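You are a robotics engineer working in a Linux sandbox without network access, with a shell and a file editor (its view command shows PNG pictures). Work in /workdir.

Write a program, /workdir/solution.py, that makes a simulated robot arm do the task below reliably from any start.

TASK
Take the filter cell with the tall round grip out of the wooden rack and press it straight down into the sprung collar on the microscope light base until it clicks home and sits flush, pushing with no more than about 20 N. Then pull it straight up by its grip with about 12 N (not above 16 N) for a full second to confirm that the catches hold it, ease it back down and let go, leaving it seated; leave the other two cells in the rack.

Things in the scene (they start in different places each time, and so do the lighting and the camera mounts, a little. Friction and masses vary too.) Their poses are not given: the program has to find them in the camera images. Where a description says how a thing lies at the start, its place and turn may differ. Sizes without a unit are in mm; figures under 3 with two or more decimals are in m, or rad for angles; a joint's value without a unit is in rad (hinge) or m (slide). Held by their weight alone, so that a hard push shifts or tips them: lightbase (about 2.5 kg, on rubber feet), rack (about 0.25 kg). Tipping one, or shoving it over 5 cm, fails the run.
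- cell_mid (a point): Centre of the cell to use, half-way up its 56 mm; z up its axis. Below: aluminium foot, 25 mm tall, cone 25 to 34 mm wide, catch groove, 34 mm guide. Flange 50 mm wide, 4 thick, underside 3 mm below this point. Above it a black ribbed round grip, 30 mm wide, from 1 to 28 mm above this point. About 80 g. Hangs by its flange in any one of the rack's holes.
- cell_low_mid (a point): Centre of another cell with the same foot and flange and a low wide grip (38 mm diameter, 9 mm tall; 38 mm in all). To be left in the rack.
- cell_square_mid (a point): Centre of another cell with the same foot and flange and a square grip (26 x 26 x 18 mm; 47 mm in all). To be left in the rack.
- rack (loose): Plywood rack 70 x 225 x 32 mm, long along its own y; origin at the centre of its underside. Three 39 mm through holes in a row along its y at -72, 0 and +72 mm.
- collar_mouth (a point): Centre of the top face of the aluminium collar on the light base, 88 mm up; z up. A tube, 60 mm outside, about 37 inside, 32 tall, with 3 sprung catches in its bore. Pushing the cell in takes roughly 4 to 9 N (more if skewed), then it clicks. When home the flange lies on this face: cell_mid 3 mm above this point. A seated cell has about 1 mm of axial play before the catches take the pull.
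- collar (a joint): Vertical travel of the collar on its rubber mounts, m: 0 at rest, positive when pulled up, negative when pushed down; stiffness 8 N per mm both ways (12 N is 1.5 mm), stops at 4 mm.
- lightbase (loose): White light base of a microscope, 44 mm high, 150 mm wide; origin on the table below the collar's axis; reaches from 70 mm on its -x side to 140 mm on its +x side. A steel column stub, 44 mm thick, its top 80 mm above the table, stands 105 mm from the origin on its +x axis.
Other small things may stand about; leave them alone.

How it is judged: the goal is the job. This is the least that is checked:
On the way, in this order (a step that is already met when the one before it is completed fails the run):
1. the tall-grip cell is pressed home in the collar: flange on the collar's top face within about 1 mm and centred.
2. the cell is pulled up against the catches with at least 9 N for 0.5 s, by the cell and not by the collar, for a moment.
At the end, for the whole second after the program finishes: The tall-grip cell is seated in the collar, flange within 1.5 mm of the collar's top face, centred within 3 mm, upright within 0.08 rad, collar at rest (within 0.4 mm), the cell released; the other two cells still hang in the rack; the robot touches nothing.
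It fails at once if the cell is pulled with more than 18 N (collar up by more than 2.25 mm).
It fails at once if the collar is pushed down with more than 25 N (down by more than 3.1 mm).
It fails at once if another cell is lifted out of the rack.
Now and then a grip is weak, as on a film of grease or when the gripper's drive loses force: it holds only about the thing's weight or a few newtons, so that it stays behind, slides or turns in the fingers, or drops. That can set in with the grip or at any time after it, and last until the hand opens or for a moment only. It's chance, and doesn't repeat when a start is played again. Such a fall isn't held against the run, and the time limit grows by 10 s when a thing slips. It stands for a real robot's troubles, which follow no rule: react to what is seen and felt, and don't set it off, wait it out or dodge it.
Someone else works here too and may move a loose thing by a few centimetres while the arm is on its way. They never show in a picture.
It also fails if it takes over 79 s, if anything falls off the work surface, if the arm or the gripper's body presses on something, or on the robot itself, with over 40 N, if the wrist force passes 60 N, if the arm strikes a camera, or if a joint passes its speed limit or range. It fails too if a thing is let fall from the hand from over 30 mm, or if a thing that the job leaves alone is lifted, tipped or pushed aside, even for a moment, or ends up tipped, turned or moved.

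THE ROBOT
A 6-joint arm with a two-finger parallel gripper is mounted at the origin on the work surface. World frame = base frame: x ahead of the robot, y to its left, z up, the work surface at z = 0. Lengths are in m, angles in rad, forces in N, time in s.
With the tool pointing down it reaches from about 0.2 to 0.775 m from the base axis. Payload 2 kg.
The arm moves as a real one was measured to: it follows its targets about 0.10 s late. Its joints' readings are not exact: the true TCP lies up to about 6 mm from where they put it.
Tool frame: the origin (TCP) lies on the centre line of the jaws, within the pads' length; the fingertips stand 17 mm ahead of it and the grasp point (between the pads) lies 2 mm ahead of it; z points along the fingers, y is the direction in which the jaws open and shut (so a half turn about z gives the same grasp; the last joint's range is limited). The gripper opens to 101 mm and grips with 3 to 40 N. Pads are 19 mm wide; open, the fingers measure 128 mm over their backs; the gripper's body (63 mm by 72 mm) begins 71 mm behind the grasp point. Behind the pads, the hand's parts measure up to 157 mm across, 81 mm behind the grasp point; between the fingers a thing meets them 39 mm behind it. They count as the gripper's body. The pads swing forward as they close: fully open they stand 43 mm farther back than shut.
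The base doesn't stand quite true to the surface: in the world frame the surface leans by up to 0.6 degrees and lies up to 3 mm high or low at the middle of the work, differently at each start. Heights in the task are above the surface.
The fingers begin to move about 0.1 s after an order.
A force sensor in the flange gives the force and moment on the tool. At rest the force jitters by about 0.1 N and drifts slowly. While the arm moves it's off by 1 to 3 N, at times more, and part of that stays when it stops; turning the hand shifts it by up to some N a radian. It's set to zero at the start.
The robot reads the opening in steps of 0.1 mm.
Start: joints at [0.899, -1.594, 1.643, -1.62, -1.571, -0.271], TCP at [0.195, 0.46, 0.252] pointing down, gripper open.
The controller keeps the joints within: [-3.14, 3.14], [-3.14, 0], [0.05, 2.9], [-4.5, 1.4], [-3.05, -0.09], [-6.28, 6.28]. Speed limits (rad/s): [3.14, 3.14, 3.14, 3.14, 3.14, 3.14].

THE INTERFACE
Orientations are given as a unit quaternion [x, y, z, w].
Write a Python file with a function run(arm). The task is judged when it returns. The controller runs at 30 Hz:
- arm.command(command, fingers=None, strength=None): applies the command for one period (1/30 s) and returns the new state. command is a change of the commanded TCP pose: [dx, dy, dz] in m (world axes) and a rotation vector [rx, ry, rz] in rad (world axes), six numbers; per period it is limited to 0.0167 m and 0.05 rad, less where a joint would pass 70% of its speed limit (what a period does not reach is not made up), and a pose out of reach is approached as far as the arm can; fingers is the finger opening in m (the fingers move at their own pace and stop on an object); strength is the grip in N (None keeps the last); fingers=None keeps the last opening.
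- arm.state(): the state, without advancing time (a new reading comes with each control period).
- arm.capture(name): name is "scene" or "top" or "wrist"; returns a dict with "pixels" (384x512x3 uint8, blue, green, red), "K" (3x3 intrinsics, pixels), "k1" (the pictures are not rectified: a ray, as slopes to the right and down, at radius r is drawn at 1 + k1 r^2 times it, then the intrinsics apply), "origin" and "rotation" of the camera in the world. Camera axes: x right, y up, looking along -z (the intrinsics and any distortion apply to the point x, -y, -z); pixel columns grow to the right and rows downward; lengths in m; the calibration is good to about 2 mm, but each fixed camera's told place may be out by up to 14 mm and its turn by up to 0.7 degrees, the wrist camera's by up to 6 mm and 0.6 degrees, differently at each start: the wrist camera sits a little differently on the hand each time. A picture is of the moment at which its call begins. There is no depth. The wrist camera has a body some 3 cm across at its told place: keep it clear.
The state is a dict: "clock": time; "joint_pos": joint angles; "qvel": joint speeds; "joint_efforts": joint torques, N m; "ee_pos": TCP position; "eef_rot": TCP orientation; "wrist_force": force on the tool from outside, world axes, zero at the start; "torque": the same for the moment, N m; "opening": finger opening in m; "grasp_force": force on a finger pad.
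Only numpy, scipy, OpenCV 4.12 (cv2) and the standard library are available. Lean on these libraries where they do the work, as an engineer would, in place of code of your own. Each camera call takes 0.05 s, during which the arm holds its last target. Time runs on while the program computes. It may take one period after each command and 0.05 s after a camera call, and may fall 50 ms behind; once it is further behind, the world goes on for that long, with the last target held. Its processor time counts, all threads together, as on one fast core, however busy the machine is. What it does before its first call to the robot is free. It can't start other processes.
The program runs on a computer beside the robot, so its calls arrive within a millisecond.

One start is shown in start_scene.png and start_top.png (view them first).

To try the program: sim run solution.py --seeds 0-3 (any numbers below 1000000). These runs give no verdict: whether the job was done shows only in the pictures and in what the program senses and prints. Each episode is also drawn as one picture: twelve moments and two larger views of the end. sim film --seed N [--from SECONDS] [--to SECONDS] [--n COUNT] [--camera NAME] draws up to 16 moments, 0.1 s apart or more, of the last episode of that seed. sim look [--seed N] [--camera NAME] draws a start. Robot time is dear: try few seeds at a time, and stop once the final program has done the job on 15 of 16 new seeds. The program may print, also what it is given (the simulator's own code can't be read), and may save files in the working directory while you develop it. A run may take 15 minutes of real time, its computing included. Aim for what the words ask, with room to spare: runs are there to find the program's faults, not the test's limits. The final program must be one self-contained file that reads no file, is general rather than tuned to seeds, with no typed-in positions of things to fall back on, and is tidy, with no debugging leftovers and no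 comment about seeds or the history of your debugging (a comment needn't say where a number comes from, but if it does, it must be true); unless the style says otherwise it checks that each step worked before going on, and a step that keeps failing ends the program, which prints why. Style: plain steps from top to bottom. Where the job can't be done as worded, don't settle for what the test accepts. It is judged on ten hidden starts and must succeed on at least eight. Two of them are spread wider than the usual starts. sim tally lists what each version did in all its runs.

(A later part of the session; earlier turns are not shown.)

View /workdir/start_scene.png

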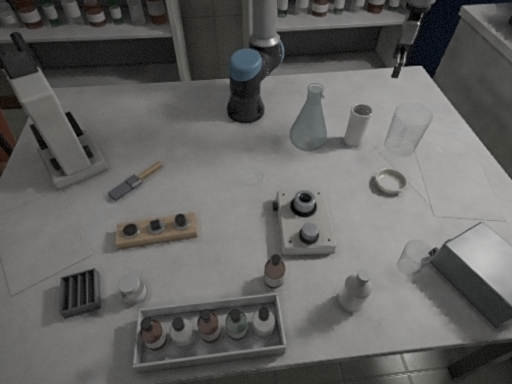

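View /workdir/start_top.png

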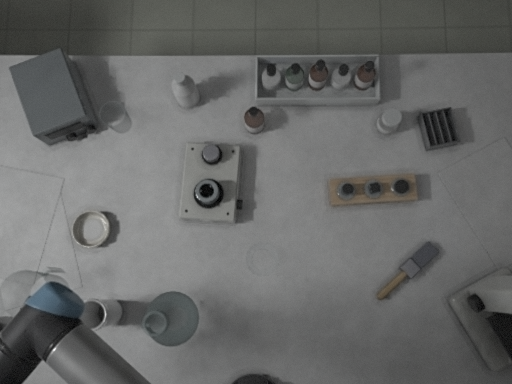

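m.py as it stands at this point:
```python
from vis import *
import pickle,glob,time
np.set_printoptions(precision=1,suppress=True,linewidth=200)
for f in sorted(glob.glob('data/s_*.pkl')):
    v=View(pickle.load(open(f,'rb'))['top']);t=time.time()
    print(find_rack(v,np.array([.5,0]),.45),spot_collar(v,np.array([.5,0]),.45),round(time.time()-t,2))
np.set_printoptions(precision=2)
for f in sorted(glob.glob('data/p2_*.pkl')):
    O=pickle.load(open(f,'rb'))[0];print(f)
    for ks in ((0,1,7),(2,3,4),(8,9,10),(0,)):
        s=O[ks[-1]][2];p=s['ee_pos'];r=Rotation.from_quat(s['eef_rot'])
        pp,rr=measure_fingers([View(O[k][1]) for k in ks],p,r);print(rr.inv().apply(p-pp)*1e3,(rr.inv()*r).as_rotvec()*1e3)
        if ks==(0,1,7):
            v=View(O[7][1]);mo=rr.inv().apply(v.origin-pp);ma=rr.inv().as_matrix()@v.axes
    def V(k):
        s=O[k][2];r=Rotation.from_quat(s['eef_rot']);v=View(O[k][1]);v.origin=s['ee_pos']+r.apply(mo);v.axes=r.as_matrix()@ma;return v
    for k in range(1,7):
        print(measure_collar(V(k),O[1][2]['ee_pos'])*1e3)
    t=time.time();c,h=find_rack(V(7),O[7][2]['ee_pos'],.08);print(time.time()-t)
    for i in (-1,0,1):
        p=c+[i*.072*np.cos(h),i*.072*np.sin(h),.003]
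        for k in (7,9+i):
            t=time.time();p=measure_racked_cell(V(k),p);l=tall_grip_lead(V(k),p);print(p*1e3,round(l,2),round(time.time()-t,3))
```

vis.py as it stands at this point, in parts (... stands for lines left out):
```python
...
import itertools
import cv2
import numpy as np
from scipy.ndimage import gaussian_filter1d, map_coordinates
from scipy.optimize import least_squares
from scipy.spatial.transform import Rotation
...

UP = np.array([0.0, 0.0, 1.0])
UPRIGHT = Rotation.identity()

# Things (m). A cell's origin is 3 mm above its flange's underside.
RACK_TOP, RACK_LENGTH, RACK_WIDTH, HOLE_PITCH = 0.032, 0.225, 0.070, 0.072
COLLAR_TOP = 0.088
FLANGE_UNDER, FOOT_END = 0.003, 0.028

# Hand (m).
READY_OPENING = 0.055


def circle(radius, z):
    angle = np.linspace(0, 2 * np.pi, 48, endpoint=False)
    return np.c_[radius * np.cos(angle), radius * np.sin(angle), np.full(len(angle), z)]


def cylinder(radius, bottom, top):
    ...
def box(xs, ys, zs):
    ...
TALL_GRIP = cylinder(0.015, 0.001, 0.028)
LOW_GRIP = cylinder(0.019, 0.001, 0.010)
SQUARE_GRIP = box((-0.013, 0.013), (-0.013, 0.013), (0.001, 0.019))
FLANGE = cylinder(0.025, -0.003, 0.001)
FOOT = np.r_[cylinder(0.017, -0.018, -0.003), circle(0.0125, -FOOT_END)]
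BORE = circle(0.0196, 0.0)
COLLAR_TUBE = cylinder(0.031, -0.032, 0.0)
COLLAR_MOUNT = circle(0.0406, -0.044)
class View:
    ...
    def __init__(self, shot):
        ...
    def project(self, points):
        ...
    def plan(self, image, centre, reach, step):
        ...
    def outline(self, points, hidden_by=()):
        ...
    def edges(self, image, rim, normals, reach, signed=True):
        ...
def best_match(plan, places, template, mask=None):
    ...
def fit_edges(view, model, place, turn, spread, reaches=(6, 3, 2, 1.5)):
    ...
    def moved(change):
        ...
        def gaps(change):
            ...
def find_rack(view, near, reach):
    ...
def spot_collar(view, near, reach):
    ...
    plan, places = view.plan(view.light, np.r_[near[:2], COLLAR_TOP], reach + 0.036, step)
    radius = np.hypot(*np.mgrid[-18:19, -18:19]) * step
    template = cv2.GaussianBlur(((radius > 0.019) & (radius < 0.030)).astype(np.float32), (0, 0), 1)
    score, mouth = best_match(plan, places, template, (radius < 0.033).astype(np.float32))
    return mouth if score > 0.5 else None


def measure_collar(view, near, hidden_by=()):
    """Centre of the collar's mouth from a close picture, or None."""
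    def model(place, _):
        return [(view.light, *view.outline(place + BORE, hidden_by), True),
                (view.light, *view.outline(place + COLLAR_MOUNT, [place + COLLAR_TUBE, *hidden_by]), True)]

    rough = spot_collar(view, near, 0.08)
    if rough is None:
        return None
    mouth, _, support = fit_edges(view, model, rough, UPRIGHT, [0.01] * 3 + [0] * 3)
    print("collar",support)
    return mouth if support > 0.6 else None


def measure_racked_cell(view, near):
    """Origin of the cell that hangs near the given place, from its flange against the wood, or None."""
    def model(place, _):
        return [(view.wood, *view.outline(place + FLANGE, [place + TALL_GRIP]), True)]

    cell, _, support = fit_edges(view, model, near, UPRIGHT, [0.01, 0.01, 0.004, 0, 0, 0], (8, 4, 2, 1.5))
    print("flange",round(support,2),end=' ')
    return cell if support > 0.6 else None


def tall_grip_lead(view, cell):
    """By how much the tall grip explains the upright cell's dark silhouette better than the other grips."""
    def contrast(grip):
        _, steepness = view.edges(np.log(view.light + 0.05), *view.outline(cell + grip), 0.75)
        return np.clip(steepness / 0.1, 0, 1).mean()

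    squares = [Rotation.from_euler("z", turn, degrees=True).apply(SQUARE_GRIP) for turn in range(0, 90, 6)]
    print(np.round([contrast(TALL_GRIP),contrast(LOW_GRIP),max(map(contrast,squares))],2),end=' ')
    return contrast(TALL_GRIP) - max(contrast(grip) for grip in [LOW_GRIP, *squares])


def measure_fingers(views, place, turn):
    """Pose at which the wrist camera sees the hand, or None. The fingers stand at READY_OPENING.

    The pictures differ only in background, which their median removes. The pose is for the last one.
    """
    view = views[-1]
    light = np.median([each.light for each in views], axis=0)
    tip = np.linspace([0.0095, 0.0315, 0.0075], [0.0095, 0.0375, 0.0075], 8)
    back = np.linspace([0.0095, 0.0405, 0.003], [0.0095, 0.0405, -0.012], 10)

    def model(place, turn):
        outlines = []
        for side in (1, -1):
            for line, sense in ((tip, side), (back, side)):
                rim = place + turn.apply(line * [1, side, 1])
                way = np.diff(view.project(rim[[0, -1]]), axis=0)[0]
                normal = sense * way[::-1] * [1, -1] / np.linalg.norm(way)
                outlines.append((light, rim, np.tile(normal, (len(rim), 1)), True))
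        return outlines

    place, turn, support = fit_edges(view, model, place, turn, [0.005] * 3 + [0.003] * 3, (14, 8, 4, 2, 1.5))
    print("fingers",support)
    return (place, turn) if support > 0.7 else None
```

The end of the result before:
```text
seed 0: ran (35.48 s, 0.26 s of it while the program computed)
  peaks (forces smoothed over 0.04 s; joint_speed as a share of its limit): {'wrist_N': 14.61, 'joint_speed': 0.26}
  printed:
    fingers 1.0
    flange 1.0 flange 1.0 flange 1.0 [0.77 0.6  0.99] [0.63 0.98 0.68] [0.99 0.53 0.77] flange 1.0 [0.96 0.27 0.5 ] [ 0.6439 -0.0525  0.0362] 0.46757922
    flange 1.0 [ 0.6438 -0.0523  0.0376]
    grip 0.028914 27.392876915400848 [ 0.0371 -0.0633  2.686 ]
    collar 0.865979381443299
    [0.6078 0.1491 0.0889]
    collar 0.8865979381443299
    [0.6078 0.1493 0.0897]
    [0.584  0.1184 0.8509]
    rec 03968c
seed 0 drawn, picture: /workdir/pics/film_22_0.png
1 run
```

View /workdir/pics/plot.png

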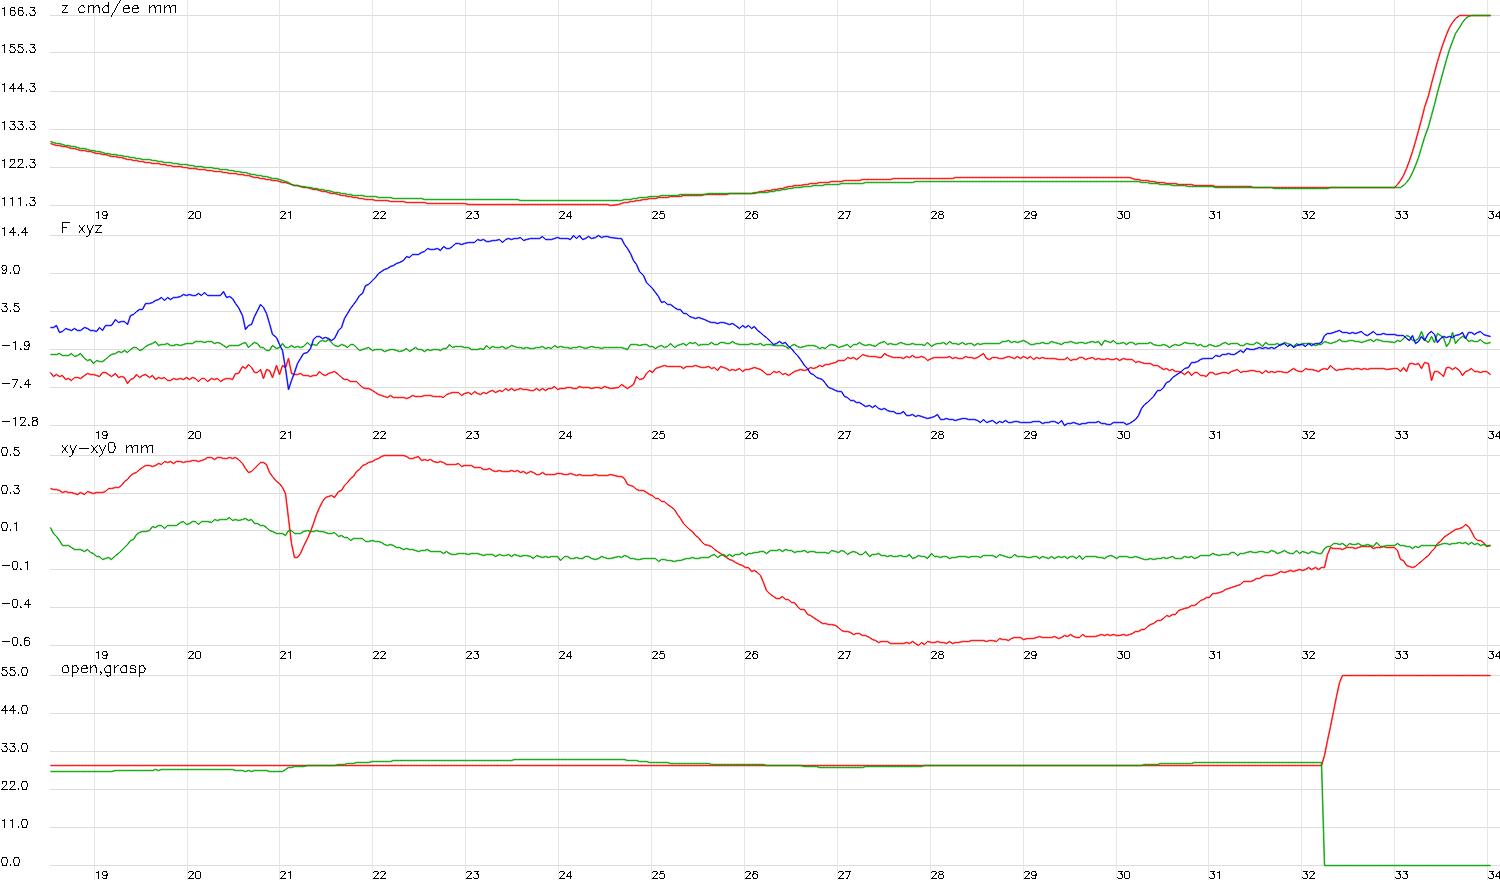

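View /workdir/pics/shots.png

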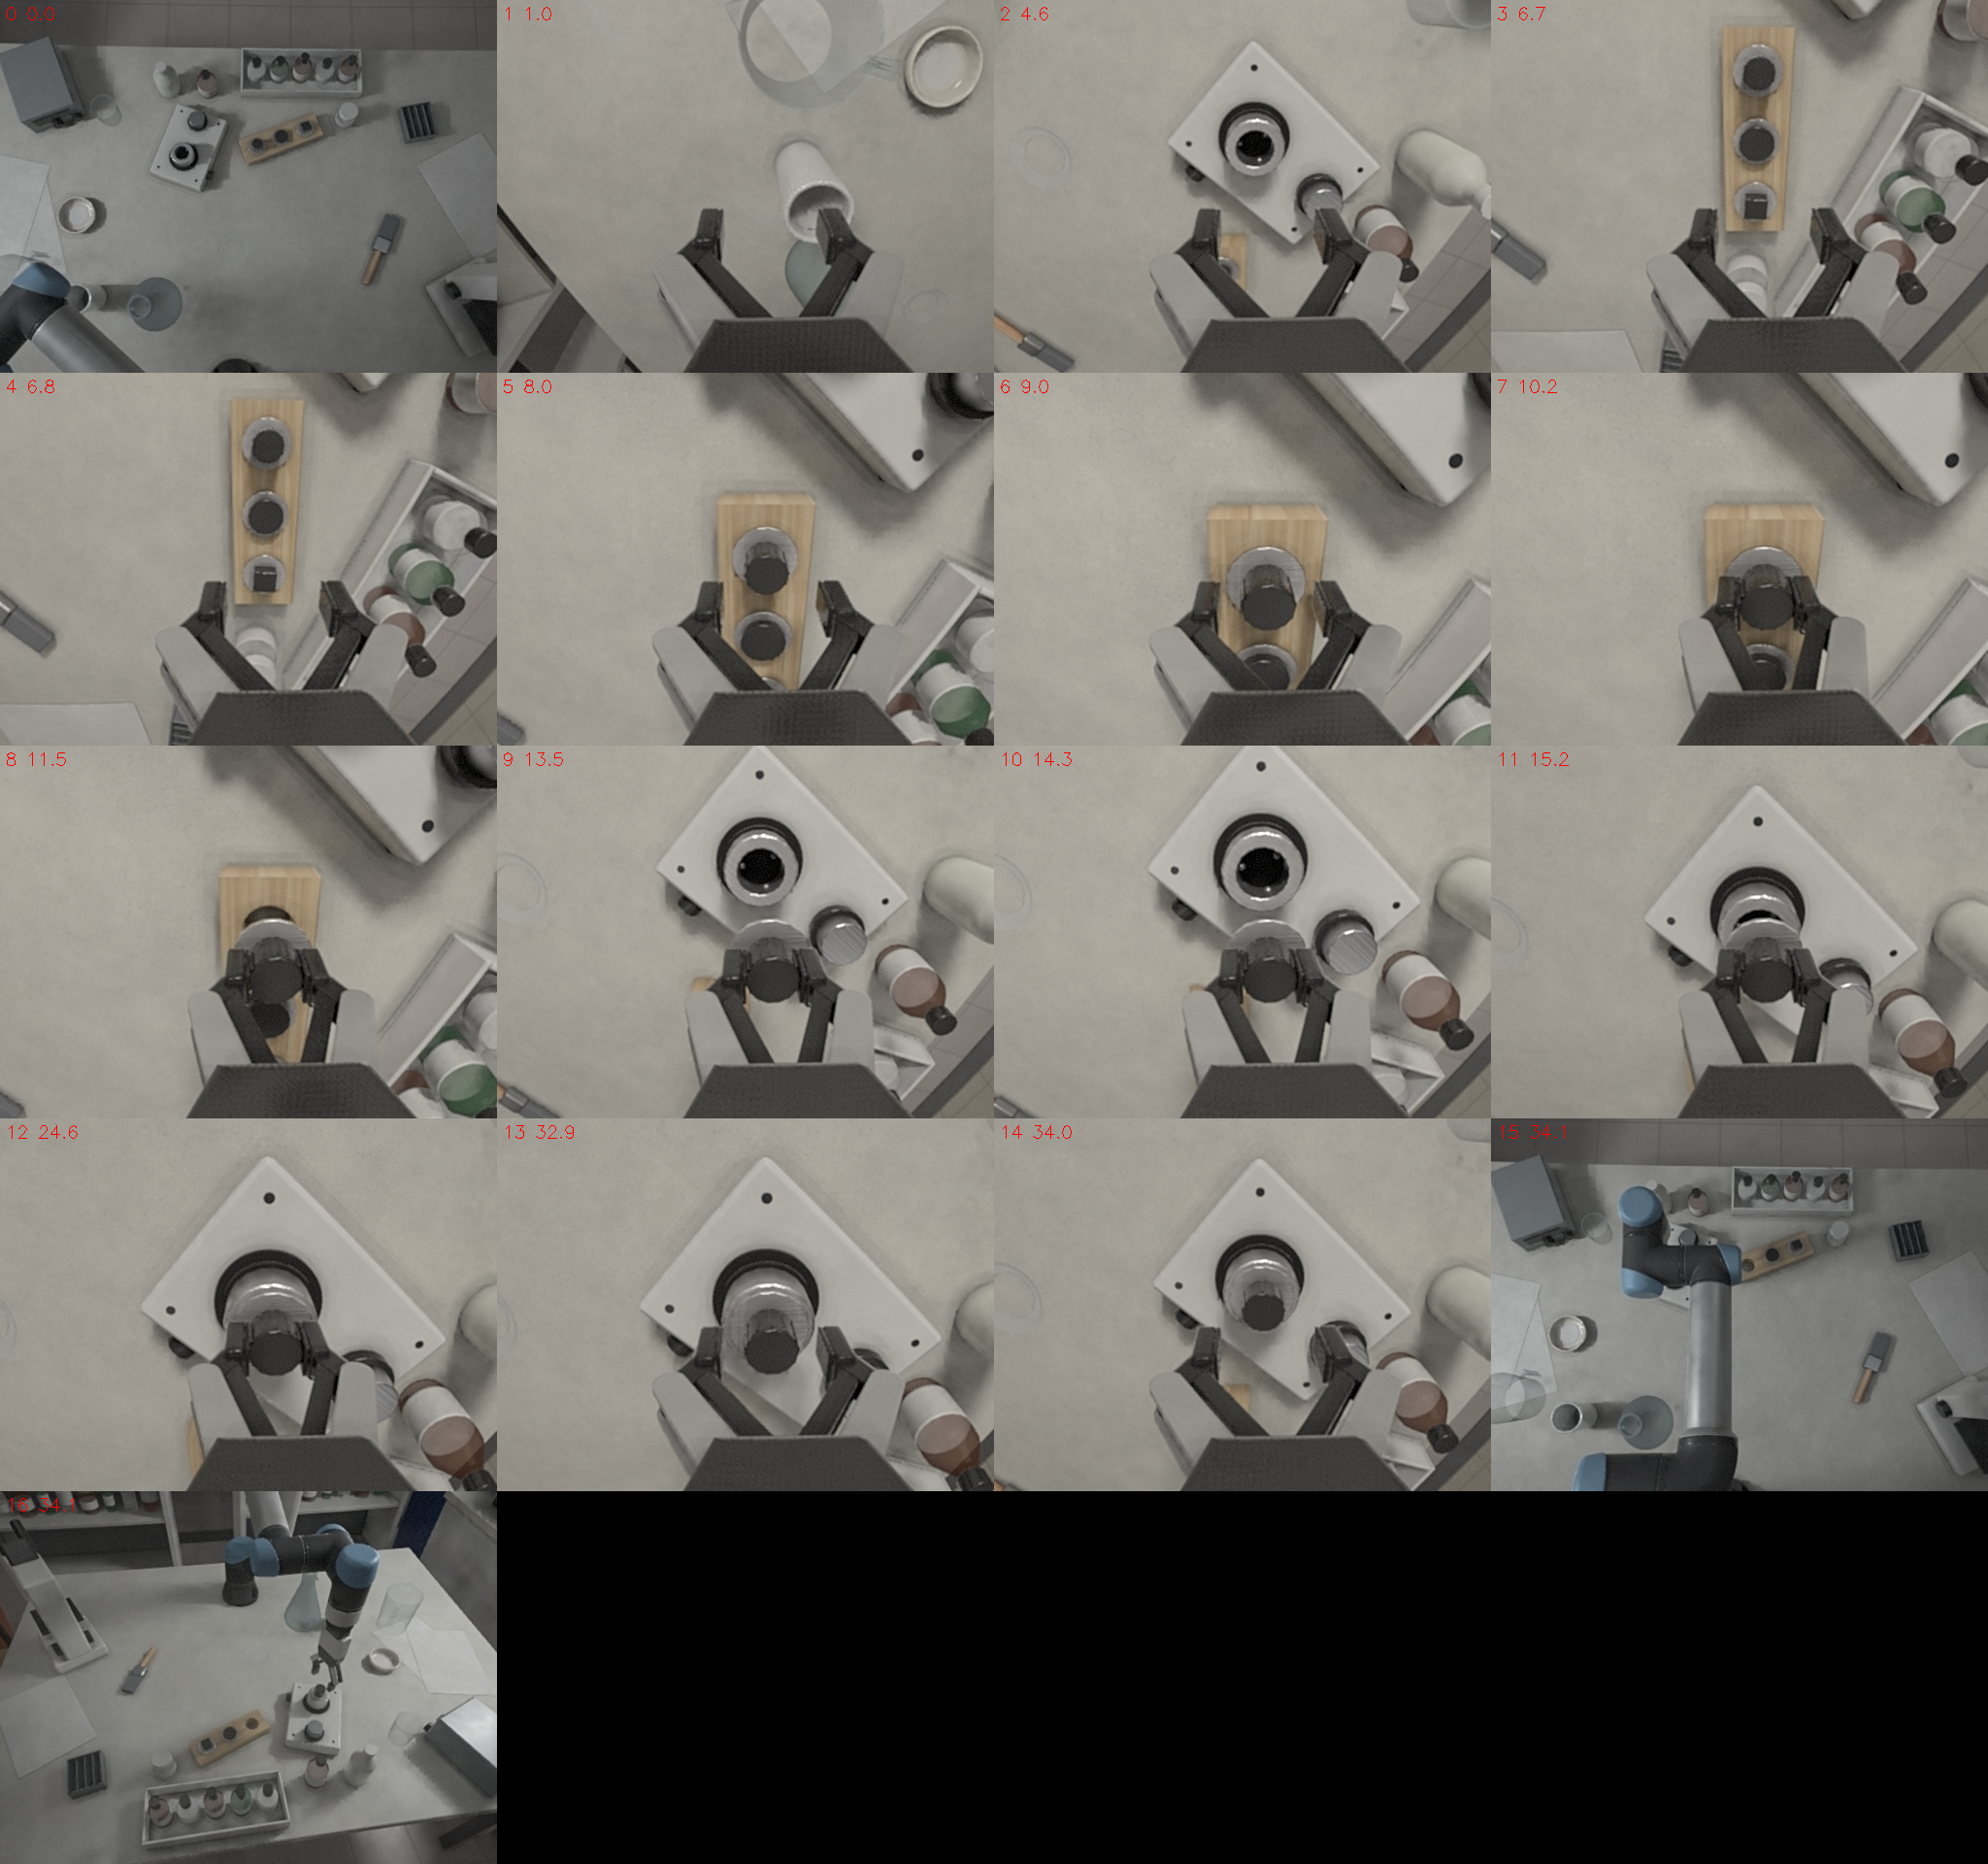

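```bash
cd /workdir; cat > m.py <<'E'
from vis import *
import pickle
np.set_printoptions(precision=2,suppress=True)
S,L=pickle.load(open('data/r_03968c.pkl','rb'))
def pose(k):return S[k][2]['ee_pos'],Rotation.from_quat(S[k][2]['eef_rot'])
vs=[View(S[k][1]) for k in(1,2,3)];p,t=measure_fingers(vs,*pose(3));mo,ma=t.inv().apply(vs[2].origin-p),t.inv().as_matrix()@vs[2].axes
I=[]
for k in (7,8,9,10,11,12,13,14):
    v=View(S[k][1]);p,t=pose(k);v.origin=p+t.apply(mo);v.axes=t.as_matrix()@ma
    w=S[k][2]['opening']/2
    F=[p+t.apply(box((-.0095,.0095),(s*w,s*(w+.013)),(-.03,.014))) for s in(1,-1)]
    def model(c,r):
        g=c+r.apply(TALL_GRIP)
        return [(v.light,*v.outline(g,F),True),(v.light,*v.outline(c+r.apply(FLANGE),[g,*F]),False)]
    c0=p-.021*UP if k<13 else np.array([.6078,.1493,.0927])
    c,r,s=fit_edges(v,model,c0,UPRIGHT,[.002,.002,.005,.0,.0,0])
    print(k,t.inv().apply(c-c0)*1e3,r.as_rotvec(),s)
    im=cv2.resize(S[k][1]['pixels'][130:280,210:360],None,fx=3.4,fy=3.4,interpolation=cv2.INTER_CUBIC)
    for m in model(c,r):
        for q in v.project(m[1]):cv2.circle(im,tuple(((q-[209.5,129.5])*3.4-.5).round().astype(int)),1,(0,0,255),-1)
    I.append(im)
cv2.imwrite('pics/w.png',np.vstack([np.hstack(I[:4]),np.hstack(I[4:])]))
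def tri(a,pa,b,pb):
    return least_squares(lambda x:np.r_[a.project(x)-pa,b.project(x)-pb],[.6,.1,.1]).x*1e3
A,B=View(S[0][1]),View(S[16][1])
print('brown',tri(A,[213,75],B,[1817*1.03-1536,1761*1.03-1536-0]) if 0 else '')
B=View(pickle.load(open('data/s_03968c.pkl','rb'))['scene'])
cv2.imwrite('pics/w2.png',np.hstack([cv2.resize(x.pixels,None,fx=2,fy=2) for x in(A,B)]))
E
python3 m.py
```

View /workdir/pics/w.png

View /workdir/pics/w2.png

```text
fingers 1.0
7 [-0.6   0.57  0.77] [0. 0. 0.] 0.896551724137931
8 [ 0.46  0.32 -0.59] [0. 0. 0.] 0.6724137931034483
9 [-0.2   0.53  0.55] [0. 0. 0.] 0.8103448275862069
10 [-0.33  0.56  0.71] [0. 0. 0.] 0.7758620689655172
11 [ 1.24  0.55 -1.34] [0. 0. 0.] 0.7931034482758621
12 [-0.41  0.48  0.65] [0. 0. 0.] 0.7288135593220338
13 [-0.81 -0.13 -0.15] [0. 0. 0.] 0.7596153846153846
14 [-0.44 -0.44  0.71] [0. 0. 0.] 0.638095238095238
brown 
[ WARN:0@0.844] global loadsave.cpp:1063 imwrite_ Unsupported depth image for selected encoder is fallbacked to CV_8U.
```

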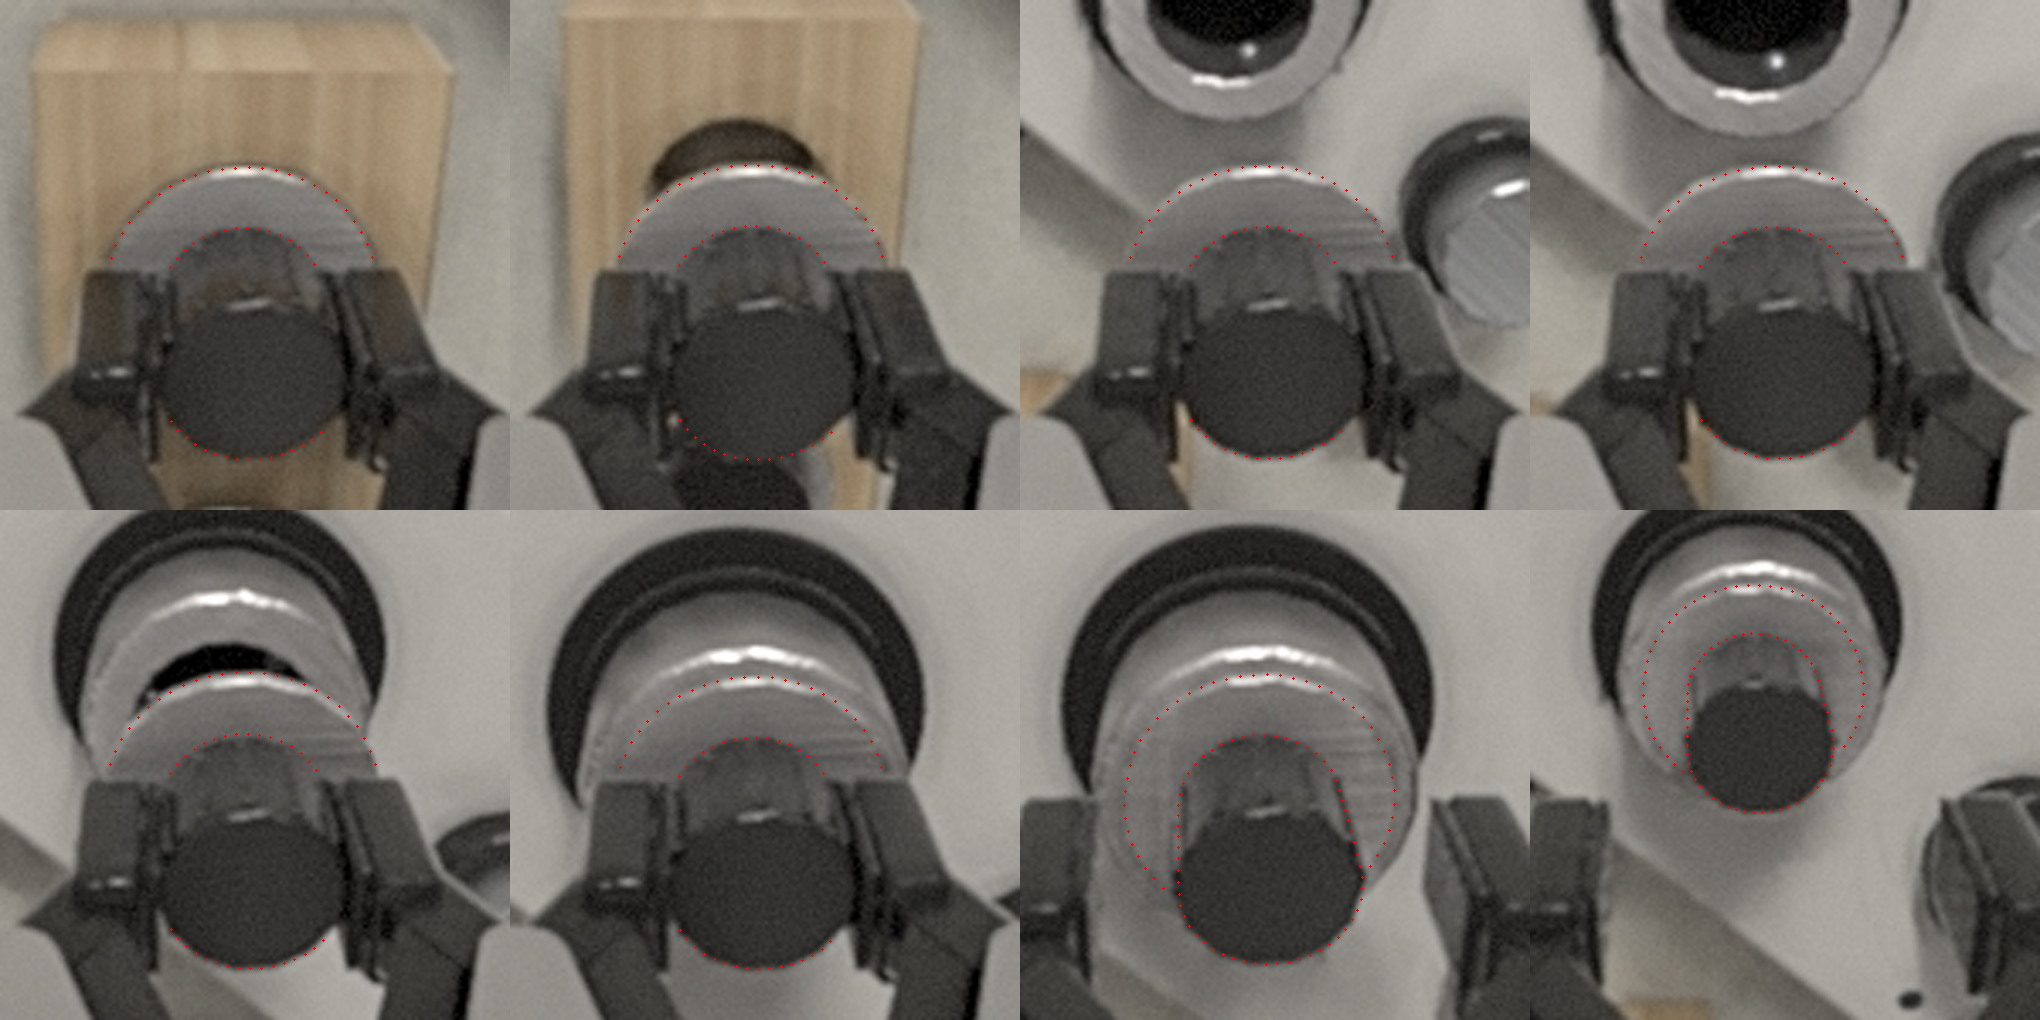

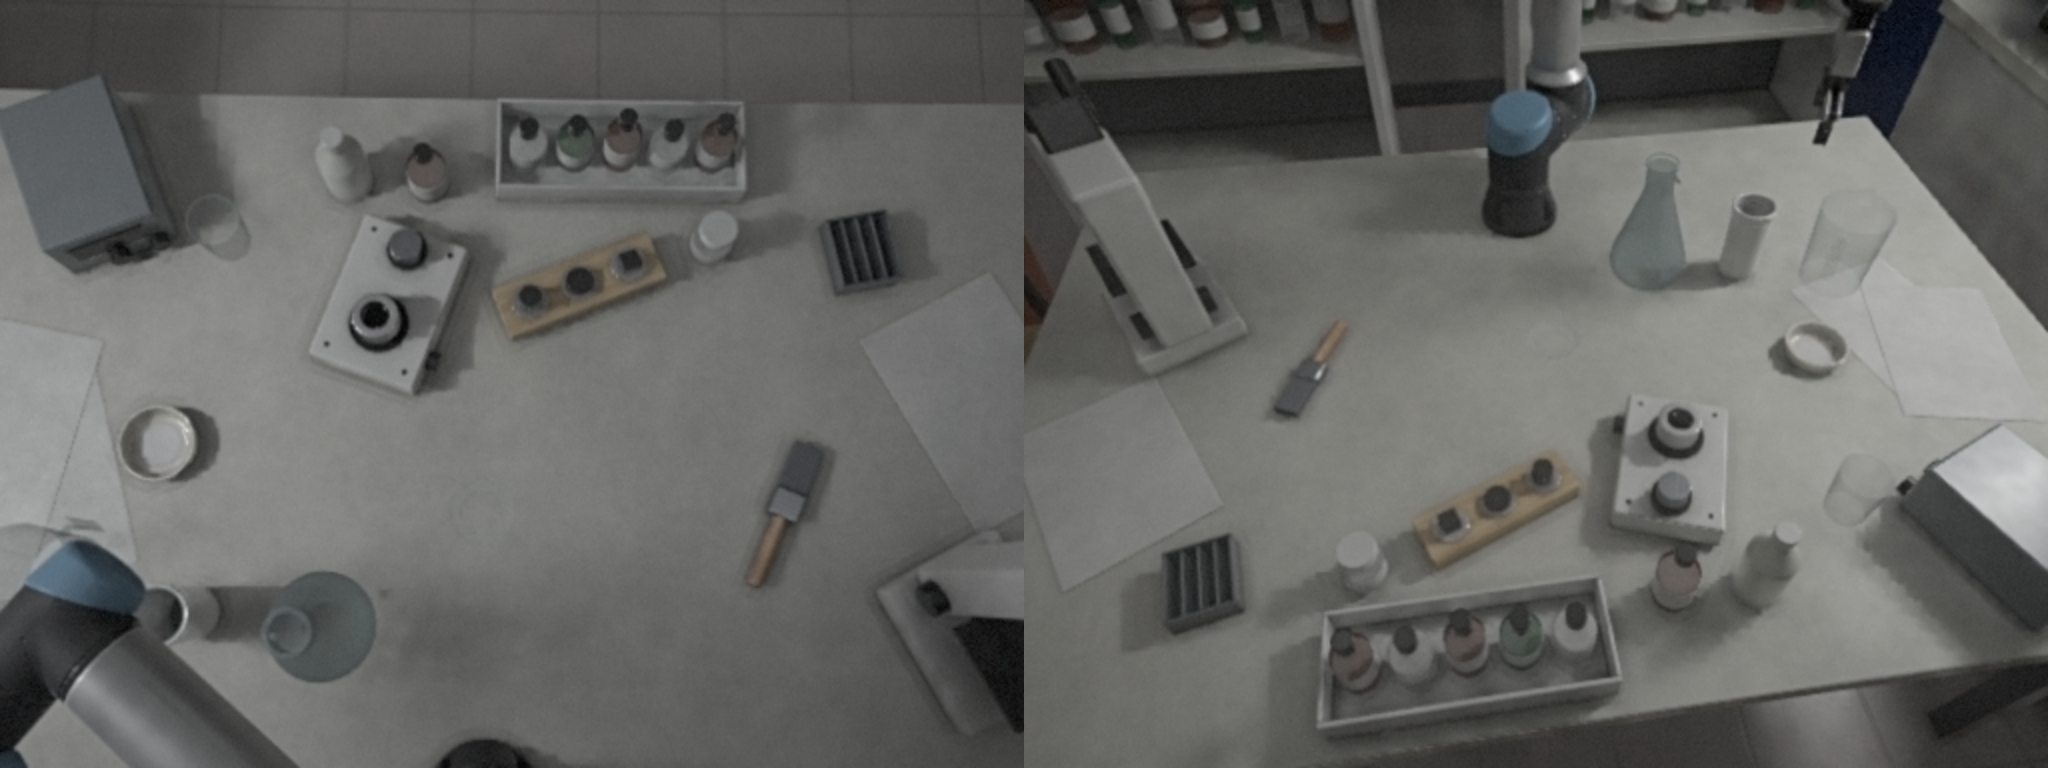

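```bash
cd /workdir; cat > m.py <<'E'
from vis import *
import pickle
d=pickle.load(open('data/s_03968c.pkl','rb'));A,B=View(d['top']),View(d['scene'])
for n,a,b in(('brown',(423,151),(1686,549)),('wash',(331,137),(1788,533)),('jar',(718,229),(1358,550)),('flask',(288,628),(1662,163)),('collar',(375,315),(1681,418)),('micro',(932,598),(1057,66))):
    print(n,least_squares(lambda x:np.r_[A.project(x)-np.array(a)/2,B.project(x)-(np.array(b)-[1024,0])/2],[.6,.1,.1]).x.round(3))
E
python3 m.py
```

```text
brown [0.812 0.088 0.142]
wash [0.819 0.201 0.167]
jar [ 0.729 -0.297  0.082]
flask [0.223 0.202 0.262]
collar [0.604 0.147 0.109]
micro [ 0.277 -0.462  0.465]
```

```bash
cd /workdir; python3 - <<'E'
s=open('vis.py').read()
head=s[:s.index('def measure_collar')]
head=head.replace('''# Hand (m).
READY_OPENING = 0.055
''','''# Hand (m, N, s).
PERIOD = 1 / 30
READY_OPENING = 0.055
GRIP_FORCE = 30.0
GRIP_HEIGHT = 0.021  # TCP above the cell's origin: the fingertips stay clear of the flange
CARRY_HEIGHT = 0.20  # the cell's foot passes over the bottles
PRESS_FORCE, PULL_FORCE, PULL_SECONDS = 15.0, 12.0, 1.3
TRIES = 4
''').replace('''FLANGE_UNDER, FOOT_END = 0.003, 0.028
''','''FLANGE_UNDER, FOOT_END = 0.003, 0.028
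BENCH_MIDDLE, BENCH_REACH = np.array([0.5, 0.0, 0.0]), 0.45  # the part of the bench that is searched
''')
rest='''def measure_collar(view, near, hidden_by=()):
    """Centre of the collar's mouth, from its bore and its black mount, or None."""
    def model(place, _):
        return [(view.light, *view.outline(place + BORE, hidden_by), True),
                (view.light, *view.outline(place + COLLAR_MOUNT, [place + COLLAR_TUBE, *hidden_by]), True)]

    mouth, _, support = fit_edges(view, model, near, UPRIGHT, [0.01] * 3 + [0] * 3)
    dbg("collar", mouth, support)
    return mouth if support > 0.6 else None


def measure_racked_cell(view, near):
    """Origin of the cell that hangs near the given place, from its flange against the wood, or None."""
    def model(place, _):
        return [(view.wood, *view.outline(place + FLANGE, [place + TALL_GRIP]), True)]

    cell, _, support = fit_edges(view, model, near, UPRIGHT, [0.01, 0.01, 0.002, 0, 0, 0], (8, 4, 2, 1.5))
    dbg("flange", cell, support)
    return cell if support > 0.6 else None


def measure_cell(view, place, turn, spread, hidden_by=()):
    """Pose of the tall-grip cell against any background, and the share of its outline that was seen."""
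    def model(place, turn):
        grip, flange = place + turn.apply(TALL_GRIP), place + turn.apply(FLANGE)
        return [(view.light, *view.outline(grip, hidden_by), True),
                (view.light, *view.outline(flange, [grip, *hidden_by]), False)]

    return fit_edges(view, model, place, turn, spread)


def tall_grip_lead(view, cell):
    """By how much the tall grip explains an upright cell's dark silhouette better than the other grips."""
    shade = np.log(view.light + 0.05)

    def contrast(grip):
        _, steepness = view.edges(shade, *view.outline(cell + grip), 0.75)
        return np.clip(steepness / 0.1, 0, 1).mean()

    squares = [Rotation.from_euler("z", turn, degrees=True).apply(SQUARE_GRIP) for turn in range(0, 90, 6)]
    lead = contrast(TALL_GRIP) - max(contrast(grip) for grip in [LOW_GRIP, *squares])
    dbg("lead", lead)
    return lead


def measure_hand(views, place, turn):
    """The hand's pose as the wrist camera sees it in the last picture, or None.

    The fingers stand at READY_OPENING in all the pictures, so that the median blurs only the background.
    """
    view = views[-1]
    light = np.median([each.light for each in views], axis=0)
    finger_end = np.linspace([0.0095, 0.0315, 0.0075], [0.0095, 0.0375, 0.0075], 8)
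    finger_back = np.linspace([0.0095, 0.0405, 0.003], [0.0095, 0.0405, -0.012], 10)

    def model(place, turn):
        outlines = []
        for side, line in itertools.product((1, -1), (finger_end, finger_back)):
            rim = place + turn.apply(line * [1, side, 1])
            way = np.diff(view.project(rim[[0, -1]]), axis=0)[0]
            normal = side * way[::-1] * [1, -1] / np.linalg.norm(way)
            outlines.append((light, rim, np.tile(normal, (len(rim), 1)), True))
        return outlines

    place, turn, support = fit_edges(view, model, place, turn, [0.005] * 3 + [0.003] * 3, (14, 8, 4, 2, 1.5))
    dbg("fingers", support)
    return (place, turn) if support > 0.7 else None


# ---------------------------------------------------------------- the arm

class Failure(Exception):
    """A step kept failing; the job ends."""


class Dropped(Exception):
    """The cell is no longer between the fingers."""


def pointing_down(heading):
    """The hand's turn with the fingers down and the camera on the side of the given heading."""
    return Rotation.from_euler("xz", [np.pi, heading])


def at_height(place, z):
    return np.r_[place[:2], z]


class Robot:
    """The arm, with the pose it was last told to take."""

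    def __init__(self, arm):
        self.arm, self.state = arm, arm.state()
        self.place, self.turn = self.pose()
        self.camera_mount = None
        self.force_zero = np.zeros(3)
        self.carrying = False

    def pose(self):
        return np.array(self.state["ee_pos"]), Rotation.from_quat(self.state["eef_rot"])

    def height(self):
        return self.state["ee_pos"][2]

    def force(self):
        return np.array(self.state["wrist_force"]) - self.force_zero

    def step(self, shift=np.zeros(3), spin=np.zeros(3), **fingers):
        self.state = self.arm.command(np.r_[shift, spin], **fingers)
        self.place, self.turn = self.place + shift, Rotation.from_rotvec(spin) * self.turn
        if self.carrying and self.state["opening"] < 0.022:
            self.carrying = False
            raise Dropped

    def wait(self, seconds, **fingers):
        for _ in range(round(seconds / PERIOD)):
            self.step(**fingers)

    def tare(self):
        readings = []
        for _ in range(10):
            self.step()
            readings.append(self.state["wrist_force"])
        self.force_zero = np.mean(readings, axis=0)

    def move(self, place, turn=None, speed=0.3, settle=0.3, stop_at=np.inf):
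        """Go smoothly in a straight line. Backs off and returns False if the force changes by stop_at."""
        start, force = self.place, self.force()
        shift = place - start
        spin = np.zeros(3) if turn is None else (turn * self.turn.inv()).as_rotvec()
        seconds = max(np.pi / 2 * np.linalg.norm(shift) / speed, 1.4 * np.linalg.norm(spin), 0.5)
        for share in np.diff(0.5 - 0.5 * np.cos(np.linspace(0, np.pi, int(seconds / PERIOD) + 1))):
            self.step(shift * share, spin * share)
            if np.linalg.norm(self.force() - force) > stop_at:
                self.step(self.pose()[0] - self.place)
                self.move(start, speed=0.1)
                return False
        self.wait(settle)
        return True

    def bear(self, target, hold, floor=-np.inf, ceiling=np.inf, timeout=12):
        """Creep up or down, yielding sideways, until the cell bears on the hand with the target force.

        A positive target presses, a negative one pulls. True once it has been kept for hold seconds;
        False if the hand first passes the floor or the ceiling, or the time runs out.
        """
        kept = 0.0
        for _ in range(round(timeout / PERIOD)):
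            force = self.force()
            sideways = force[:2] * (1 - 1.5 / max(np.linalg.norm(force[:2]), 1.5))
            error = force[2] - target
            gain = 0.0005 if error * target < 0 else 0.0007
            self.step(PERIOD * np.clip(np.r_[0.0005 * sideways, gain * error], -0.006, 0.006))
            kept = kept + PERIOD if abs(error) < 1.0 else 0.0
            if kept >= hold:
                return True
            if not floor < self.height() < ceiling:
                break
        return False

    def grip(self):
        """Close the fingers. True if they hold something as wide as the tall grip, and firmly."""
        self.wait(0.7, fingers=0.0, strength=GRIP_FORCE)
        dbg("grip", self.state["opening"], self.state["grasp_force"])
        return 0.027 < self.state["opening"] < 0.032 and self.state["grasp_force"] > GRIP_FORCE / 2

    def let_go(self):
        self.carrying = False
        self.wait(0.6, fingers=READY_OPENING)

    def fingers(self):
        """The two fingertips as convex parts."""
        place, turn = self.pose()
        inner = self.state["opening"] / 2
        return [place + turn.apply(box((-0.0095, 0.0095), (side * inner, side * (inner + 0.013)), (-0.03, 0.014)))
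                for side in (1, -1)]

    def look(self):
        view = View(self.arm.capture("wrist"))
        if self.camera_mount is not None:
            place, turn = self.pose()
            origin, axes = self.camera_mount
            view.origin, view.axes = place + turn.apply(origin), turn.as_matrix() @ axes
        return view


# ---------------------------------------------------------------- the steps

def survey(robot):
    """Rough places of the rack and the collar, and the rack's heading, from the top camera."""
    for _ in range(TRIES):
        view = View(robot.arm.capture("top"))
        rack, mouth = find_rack(view, BENCH_MIDDLE, BENCH_REACH), spot_collar(view, BENCH_MIDDLE, BENCH_REACH)
        if rack is not None and mouth is not None:
            return *rack, mouth
    raise Failure("the top camera does not show both the rack and the collar")


def calibrate_on_the_way(robot, mouth, rack, heading):
    """Travel by the collar to the rack, and find from the fingers how the wrist camera really sits."""
    robot.step(fingers=READY_OPENING)
    views = []
    for place, turn in ((at_height(robot.place, 0.29), None),
                        (at_height(mouth, 0.28), pointing_down(heading)),
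                        (at_height(rack, 0.21), None)):
        robot.move(place, turn)
        views.append(robot.look())
    for _ in range(TRIES):
        hand = measure_hand(views, *robot.pose())
        if hand is not None:
            place, turn = hand
            robot.camera_mount = (turn.inv().apply(views[-1].origin - place),
                                  turn.inv().as_matrix() @ views[-1].axes)
            return
        robot.move(robot.place + 0.02 * UP)
        views.append(robot.look())
    raise Failure("the wrist camera does not show the fingertips")


def look_over_rack(robot, rack, heading):
    """The rack's place and heading as they are now, and the tall-grip cell in it (None if it isn't there)."""
    for _ in range(TRIES):
        robot.move(at_height(rack, 0.21), pointing_down(heading))
        view = robot.look()
        found = find_rack(view, rack, 0.09)
        if found is None:
            continue
        well_framed = np.linalg.norm(found[0] - rack) < 0.025
        rack, heading = found
        if well_framed:
            pitch = HOLE_PITCH * np.array([np.cos(heading), np.sin(heading), 0])
            cells = [measure_racked_cell(view, rack + hole * pitch + FLANGE_UNDER * UP) for hole in (-1, 0, 1)]
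            leads = [-1 if cell is None else tall_grip_lead(view, cell) for cell in cells]
            return rack, heading, cells[np.argmax(leads)] if max(leads) > 0.03 else None
    raise Failure("the wrist camera does not show the rack")


def held_cell(robot, view):
    """Origin and turn of the cell in the fingers, in which it can slide and swing; None if it isn't seen."""
    place, _ = robot.pose()
    fits = [measure_cell(view, place - (GRIP_HEIGHT + slide) * UP, UPRIGHT,
                         [0.001, 0.001, 0.005, 0.02, 0.02, 0], robot.fingers()) for slide in (0, 0.008, 0.016)]
    cell, turn, support = max(fits, key=lambda fit: fit[2])
    dbg("held", cell - place, turn.as_rotvec(), [fit[2] for fit in fits])
    return (cell, turn) if support > 0.45 else None


def take_from_rack(robot, cell, heading):
    """Grip the cell and draw it out of its hole. False, with the hand open, if that did not work."""
    robot.move(at_height(cell, 0.105), pointing_down(heading))
    view = robot.look()
    cell = measure_racked_cell(view, at_height(cell, RACK_TOP + FLANGE_UNDER))
    if cell is None or tall_grip_lead(view, cell) < 0.05:
        return False
    if not robot.move(cell + GRIP_HEIGHT * UP, speed=0.08, stop_at=10):
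        return False
    cell = measure_racked_cell(robot.look(), cell)
    if cell is None or np.linalg.norm((cell - robot.place)[:2]) > 0.004:
        return False
    robot.move(cell + GRIP_HEIGHT * UP, settle=0)
    return lift(robot)


def lift(robot):
    """Close on the grip and raise the cell clear. If it slides, put it back, let go and return False."""
    start = robot.place
    if robot.grip():
        robot.carrying = True
        robot.move(start + 0.018 * UP, speed=0.05, settle=0.2)
        held = held_cell(robot, robot.look())
        if held is not None and robot.height() - held[0][2] < GRIP_HEIGHT + 0.004:
            robot.move(at_height(start, CARRY_HEIGHT), speed=0.2, settle=0)
            return True
        print("The cell slid in the fingers: gripping it anew.")
        robot.bear(3.0, hold=0.1, floor=start[2])
    robot.let_go()
    return False


def aim_at_collar(robot, mouth):
    """Bring the held cell's foot just above the bore.

    Returns the mouth's place and the hand's height for a cell that is home.
    """
    camera_side = robot.turn.apply([1, 0, 0])
    for attempt in range(TRIES):
        robot.move(at_height(mouth, CARRY_HEIGHT) - (0.045 + 0.02 * attempt) * camera_side)
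        view = robot.look()
        rough = spot_collar(view, mouth, 0.08)
        if rough is None:
            continue
        mouth = rough
        robot.move(at_height(mouth, 0.175) - 0.04 * camera_side)
        view = robot.look()
        seen, held = measure_collar(view, mouth), held_cell(robot, view)
        if seen is None or held is None:
            continue
        mouth, (cell, turn) = seen, held
        offset = cell - robot.pose()[0]
        straighten = turn.inv() if turn.magnitude() > 0.06 else UPRIGHT
        offset = straighten.apply(offset)
        robot.move(mouth + (FOOT_END + 0.008) * UP - offset, straighten * robot.turn, speed=0.12)
        cell = robot.pose()[0] + offset
        seen = measure_collar(robot.look(), mouth, [cell + np.r_[FLANGE, TALL_GRIP], *robot.fingers()])
        if seen is not None and np.linalg.norm((seen - mouth)[:2]) < 0.004:
            return mouth, mouth[2] + FLANGE_UNDER - offset[2]
    raise Failure("the held cell cannot be lined up with the collar")


def press_in(robot, mouth):
    """Press the held cell into the collar, aiming again if it lands on the rim. Returns the mouth's place."""
    for _ in range(TRIES):
        mouth, home = aim_at_collar(robot, mouth)
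        robot.tare()
        above = robot.place
        pressed = robot.bear(PRESS_FORCE, hold=0.3, floor=home - 0.03)
        dbg("pressed", pressed, robot.height() - home, robot.place - above, robot.force())
        if pressed and robot.height() < home + 0.012:
            robot.carrying = False
            return mouth
        print("The cell did not go into the bore: aiming again.")
        robot.bear(-PULL_FORCE, hold=0.1, ceiling=robot.height() + 0.012)
        robot.move(above, speed=0.05, settle=0, stop_at=8)
    raise Failure("the cell does not go into the collar")


def pull_test(robot):
    """Pull the pressed-in cell up against the catches, then ease it back. True if it held."""
    robot.bear(1.0, hold=0.1, timeout=3)
    rest = robot.height()
    held = robot.bear(-PULL_FORCE, hold=PULL_SECONDS, ceiling=rest + 0.006, timeout=6)
    dbg("pull", held, robot.height() - rest, robot.force())
    robot.bear(2.0, hold=0.2, floor=rest - 0.001, timeout=4)
    return held


def cell_in_collar(robot, mouth):
    """Origin of the released cell in the collar, or None if it isn't seen there."""
    cell, _, support = measure_cell(robot.look(), mouth + FLANGE_UNDER * UP, UPRIGHT,
                                    [0.0007, 0.0007, 0.005, 0, 0, 0], robot.fingers())
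    dbg("seated", cell - mouth, support)
    return cell if support > 0.4 else None


def prove_catches(robot, mouth):
    """Do the pull test; while it fails, take a fresh grip, press home again and repeat it."""
    for _ in range(TRIES):
        if pull_test(robot):
            return
        print("The pull did not hold: gripping and pressing again.")
        robot.let_go()
        cell = cell_in_collar(robot, mouth)
        if cell is None:
            raise Failure("the cell is not to be seen in the collar")
        robot.move(cell + GRIP_HEIGHT * UP, speed=0.03, stop_at=10)
        robot.tare()
        robot.grip()
        robot.bear(PRESS_FORCE, hold=0.3, floor=mouth[2] + 0.008)
    raise Failure("the cell does not hold against the pull")


def do_job(robot):
    rack, heading, mouth = survey(robot)
    calibrate_on_the_way(robot, mouth, rack, heading)

    for _ in range(TRIES + 1):
        try:
            rack, heading, cell = look_over_rack(robot, rack, heading)
            if cell is None:
                raise Failure("the tall-grip cell is not in the rack")
            if take_from_rack(robot, cell, heading):
                mouth = press_in(robot, mouth)
                break
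        except Dropped:
            print("The cell slipped out of the fingers: looking for it.")
            robot.let_go()
        robot.move(at_height(robot.place, 0.21), settle=0)
    else:
        raise Failure("the cell keeps failing to come along to the collar")

    prove_catches(robot, mouth)

    robot.let_go()
    robot.move(robot.place + 0.04 * UP, speed=0.1)
    cell = cell_in_collar(robot, mouth)
    if cell is None or abs(cell[2] - mouth[2] - FLANGE_UNDER) > 0.003:
        raise Failure("the released cell does not look flush in the collar")
    print("The cell is seated and held the pull.")


def run(arm):
    robot = Robot(arm)
    try:
        do_job(robot)
    except Failure as failure:
        print(f"Stopped: {failure}.")
'''
open('work.py','w').write(head+rest)
E
cat >> tail.py <<'E'
np.set_printoptions(precision=4,suppress=True)
_A=[None]
def dbg(*a):
    print(' ',('%.1f'%_A[0].state()['clock']) if _A[0] else '',*[np.round(x,4) if not isinstance(x,(str,bool)) else x for x in a])
_run2=run
def run(arm):
    _A[0]=arm;_run2(arm)
E
cat work.py tail.py > dev.py; sim run dev.py --seeds 1-4
```

```text
seed 1: ran (40.53 s, 0.39 s of it while the program computed)
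  peaks (forces smoothed over 0.04 s; joint_speed as a share of its limit): {'wrist_N': 14.0, 'joint_speed': 0.24}
  printed:
      5.7 fingers 1.0
      7.4 flange [ 0.5119 -0.1947  0.0225] 0.7955
      7.4 flange [ 0.5314 -0.1194  0.0261] 0.8163
      7.4 flange [ 0.5505 -0.0458  0.0271] 0.9
      7.4 lead 0.2021
      7.5 lead -0.0671
      7.5 lead -0.5754
      8.5 flange [ 0.5136 -0.1894  0.0294] 0.8222
      8.5 lead 0.3058
      9.9 flange [ 0.5139 -0.188   0.0354] 0.7955
      11.1 grip 0.0299 2.4979
      13.4 flange [ 0.5122 -0.194   0.0239] 0.8409
      13.4 flange [ 0.5312 -0.1197  0.0243] 0.8163
      13.4 flange [ 0.5505 -0.0456  0.0271] 0.8667
      13.4 lead 0.1757
      13.4 lead -0.0364
      13.4 lead -0.6353
      14.4 flange [ 0.5138 -0.1893  0.0299] 0.8222
      14.4 lead 0.331
      15.8 flange [ 0.5141 -0.188   0.0353] 0.8409
      17.0 grip 0.0288 27.046
      17.8 held [ 0.      0.0005 -0.0225] [-0.0022  0.013   0.    ] [0.8525 0.8525 0.4861]
      22.0 collar [0.5484 0.2233 0.0878] 0.9381
      22.0 held [-0.0001 -0.0002 -0.0234] [-0.0029  0.0247  0.    ] [0.7333 0.7333 0.5286]
      23.0 collar [0.5474 0.2232 0.0889] 0.8983
      31.0 pressed True -0.0037 [-0.0016 -0.0011 -0.038 ] [-1.7884 -0.2671 14.6426]
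      34.9 pull True 0.0036 [  0.7777   0.01   -11.8569]
      39.1 seated [-0.0015  0.0001  0.0023] 0.5048
    The cell is seated and held the pull.
    rec 1d9ef7
seed 2: ran (39.01 s, 0.36 s of it while the program computed)
  peaks (forces smoothed over 0.04 s; joint_speed as a share of its limit): {'wrist_N': 13.78, 'joint_speed': 0.23}; upsets: ['lightbase was moved 19 mm at 20.4 s']
  printed:
      6.4 fingers 1.0
      7.2 flange [ 0.5283 -0.3337  0.03  ] 1.0
      7.3 flange [ 0.5787 -0.2802  0.0284] 0.9787
      7.3 flange [ 0.6297 -0.2264  0.0226] 0.8667
      7.3 lead -0.2714
      7.3 lead 0.2345
      7.3 lead -0.6392
      8.1 flange [ 0.5782 -0.2793  0.0313] 0.9333
      8.1 lead 0.3697
      9.5 flange [ 0.5775 -0.2794  0.032 ] 0.9545
      10.7 grip 0.0296 6.7038
      13.0 flange [ 0.528  -0.3337  0.029 ] 1.0
      13.0 flange [ 0.5793 -0.2802  0.0285] 1.0
      13.0 flange [ 0.6299 -0.2257  0.0251] 0.95
      13.0 lead -0.2729
      13.0 lead 0.2035
      13.0 lead -0.7268
      13.9 flange [ 0.5787 -0.2795  0.0319] 0.9773
      13.9 lead 0.3837
      15.3 flange [ 0.5777 -0.2798  0.0319] 0.9545
      16.5 grip 0.0289 27.4109
      17.2 held [ 0.0003 -0.0001 -0.0213] [0.0013 0.0129 0.    ] [0.7288 0.7667 0.4267]
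      22.1 collar [0.4585 0.2307 0.0893] 0.8866
      22.2 held [ 0.0002 -0.0004 -0.022 ] [0.0049 0.0056 0.    ] [0.7705 0.7705 0.2326]
      23.2 collar [0.4581 0.2313 0.0925] 0.9833
      30.6 pressed True -0.0017 [-0.0011 -0.0002 -0.0358] [-1.8452 -0.1427 14.3327]
      34.1 pull True 0.0034 [  1.668    0.1274 -12.0048]
      37.6 seated [-0.0015 -0.0012  0.0007] 0.7048
    The cell is seated and held the pull.
    rec f3fc1f
seed 3: ran (33.98 s, 0.31 s of it while the program computed)
  peaks (forces smoothed over 0.04 s; joint_speed as a share of its limit): {'wrist_N': 13.28, 'joint_speed': 0.22}; upsets: ['lightbase was moved 25 mm at 2.6 s']
  printed:
      6.2 fingers 1.0
      7.1 flange [ 0.3811 -0.2543  0.0263] 1.0
      7.2 flange [ 0.411  -0.185   0.0309] 1.0
      7.2 flange [ 0.4403 -0.1177  0.0344] 1.0
      7.2 lead 0.1933
      7.2 lead -0.1797
      7.2 lead -0.747
      8.1 flange [ 0.3826 -0.2518  0.0311] 1.0
      8.1 lead 0.3536
      9.5 flange [ 0.3825 -0.2522  0.0311] 1.0
      10.7 grip 0.0289 26.0716
      11.5 held [ 0.0001 -0.0005 -0.0229] [-0.0061 -0.001   0.    ] [0.8305 0.8305 0.4444]
      15.9 collar [0.538  0.2143 0.0848] 0.9175
      16.0 held [ 0.0001 -0.001  -0.0239] [-0.0029  0.0005  0.    ] [0.8136 0.7797 0.5395]
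      17.0 collar [0.5378 0.2146 0.0883] 0.9138
      24.7 pressed True -0.0015 [-0.001  -0.0005 -0.0356] [-1.7869 -0.2286 14.4808]
      28.6 pull True 0.0033 [  1.8033  -0.0279 -11.9535]
      32.6 seated [-0.0006 -0.0002  0.0032] 0.8173
    The cell is seated and held the pull.
    rec c7a94c
seed 4: ran (35.88 s, 0.28 s of it while the program computed)
  peaks (forces smoothed over 0.04 s; joint_speed as a share of its limit): {'wrist_N': 13.74, 'joint_speed': 0.23}
  printed:
      7.2 fingers 1.0
      8.0 flange [ 0.4708 -0.3651  0.0253] 1.0
      8.1 flange [ 0.4971 -0.2911  0.0333] 1.0
      8.1 flange [ 0.5224 -0.2207  0.0396] 1.0
      8.1 lead -0.4251
      8.1 lead 0.2335
      8.1 lead -0.2557
      9.0 flange [ 0.4967 -0.2904  0.0353] 1.0
      9.0 lead 0.3529
      10.2 flange [ 0.4965 -0.2905  0.0368] 0.9545
      11.4 grip 0.0289 27.3895
      12.2 held [ 0.0006  0.0006 -0.0205] [-0.0024 -0.0028  0.    ] [0.7966 0.7966 0.407 ]
      17.2 collar [0.6222 0.2814 0.0897] 0.9388
      17.2 held [ 0.0003  0.0001 -0.0217] [-0.0007  0.0059  0.    ] [0.8136 0.8305 0.253 ]
      18.2 collar [0.6214 0.281  0.0903] 0.9138
      26.2 pressed True -0.0033 [-0.0014 -0.0008 -0.0378] [-1.5915 -0.6166 14.6025]
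      30.4 pull True 0.0034 [  1.2397   0.6561 -12.1092]
      34.5 seated [0.0002 0.005  0.0115] 0.4571
    Stopped: the released cell does not look flush in the collar.
    rec 985f58
seed 1 drawn, picture: /workdir/pics/film_26_1.png
seed 2 drawn, picture: /workdir/pics/film_26_2.png
seed 3 drawn, picture: /workdir/pics/film_26_3.png
seed 4 drawn, picture: /workdir/pics/film_26_4.png
4 run
```

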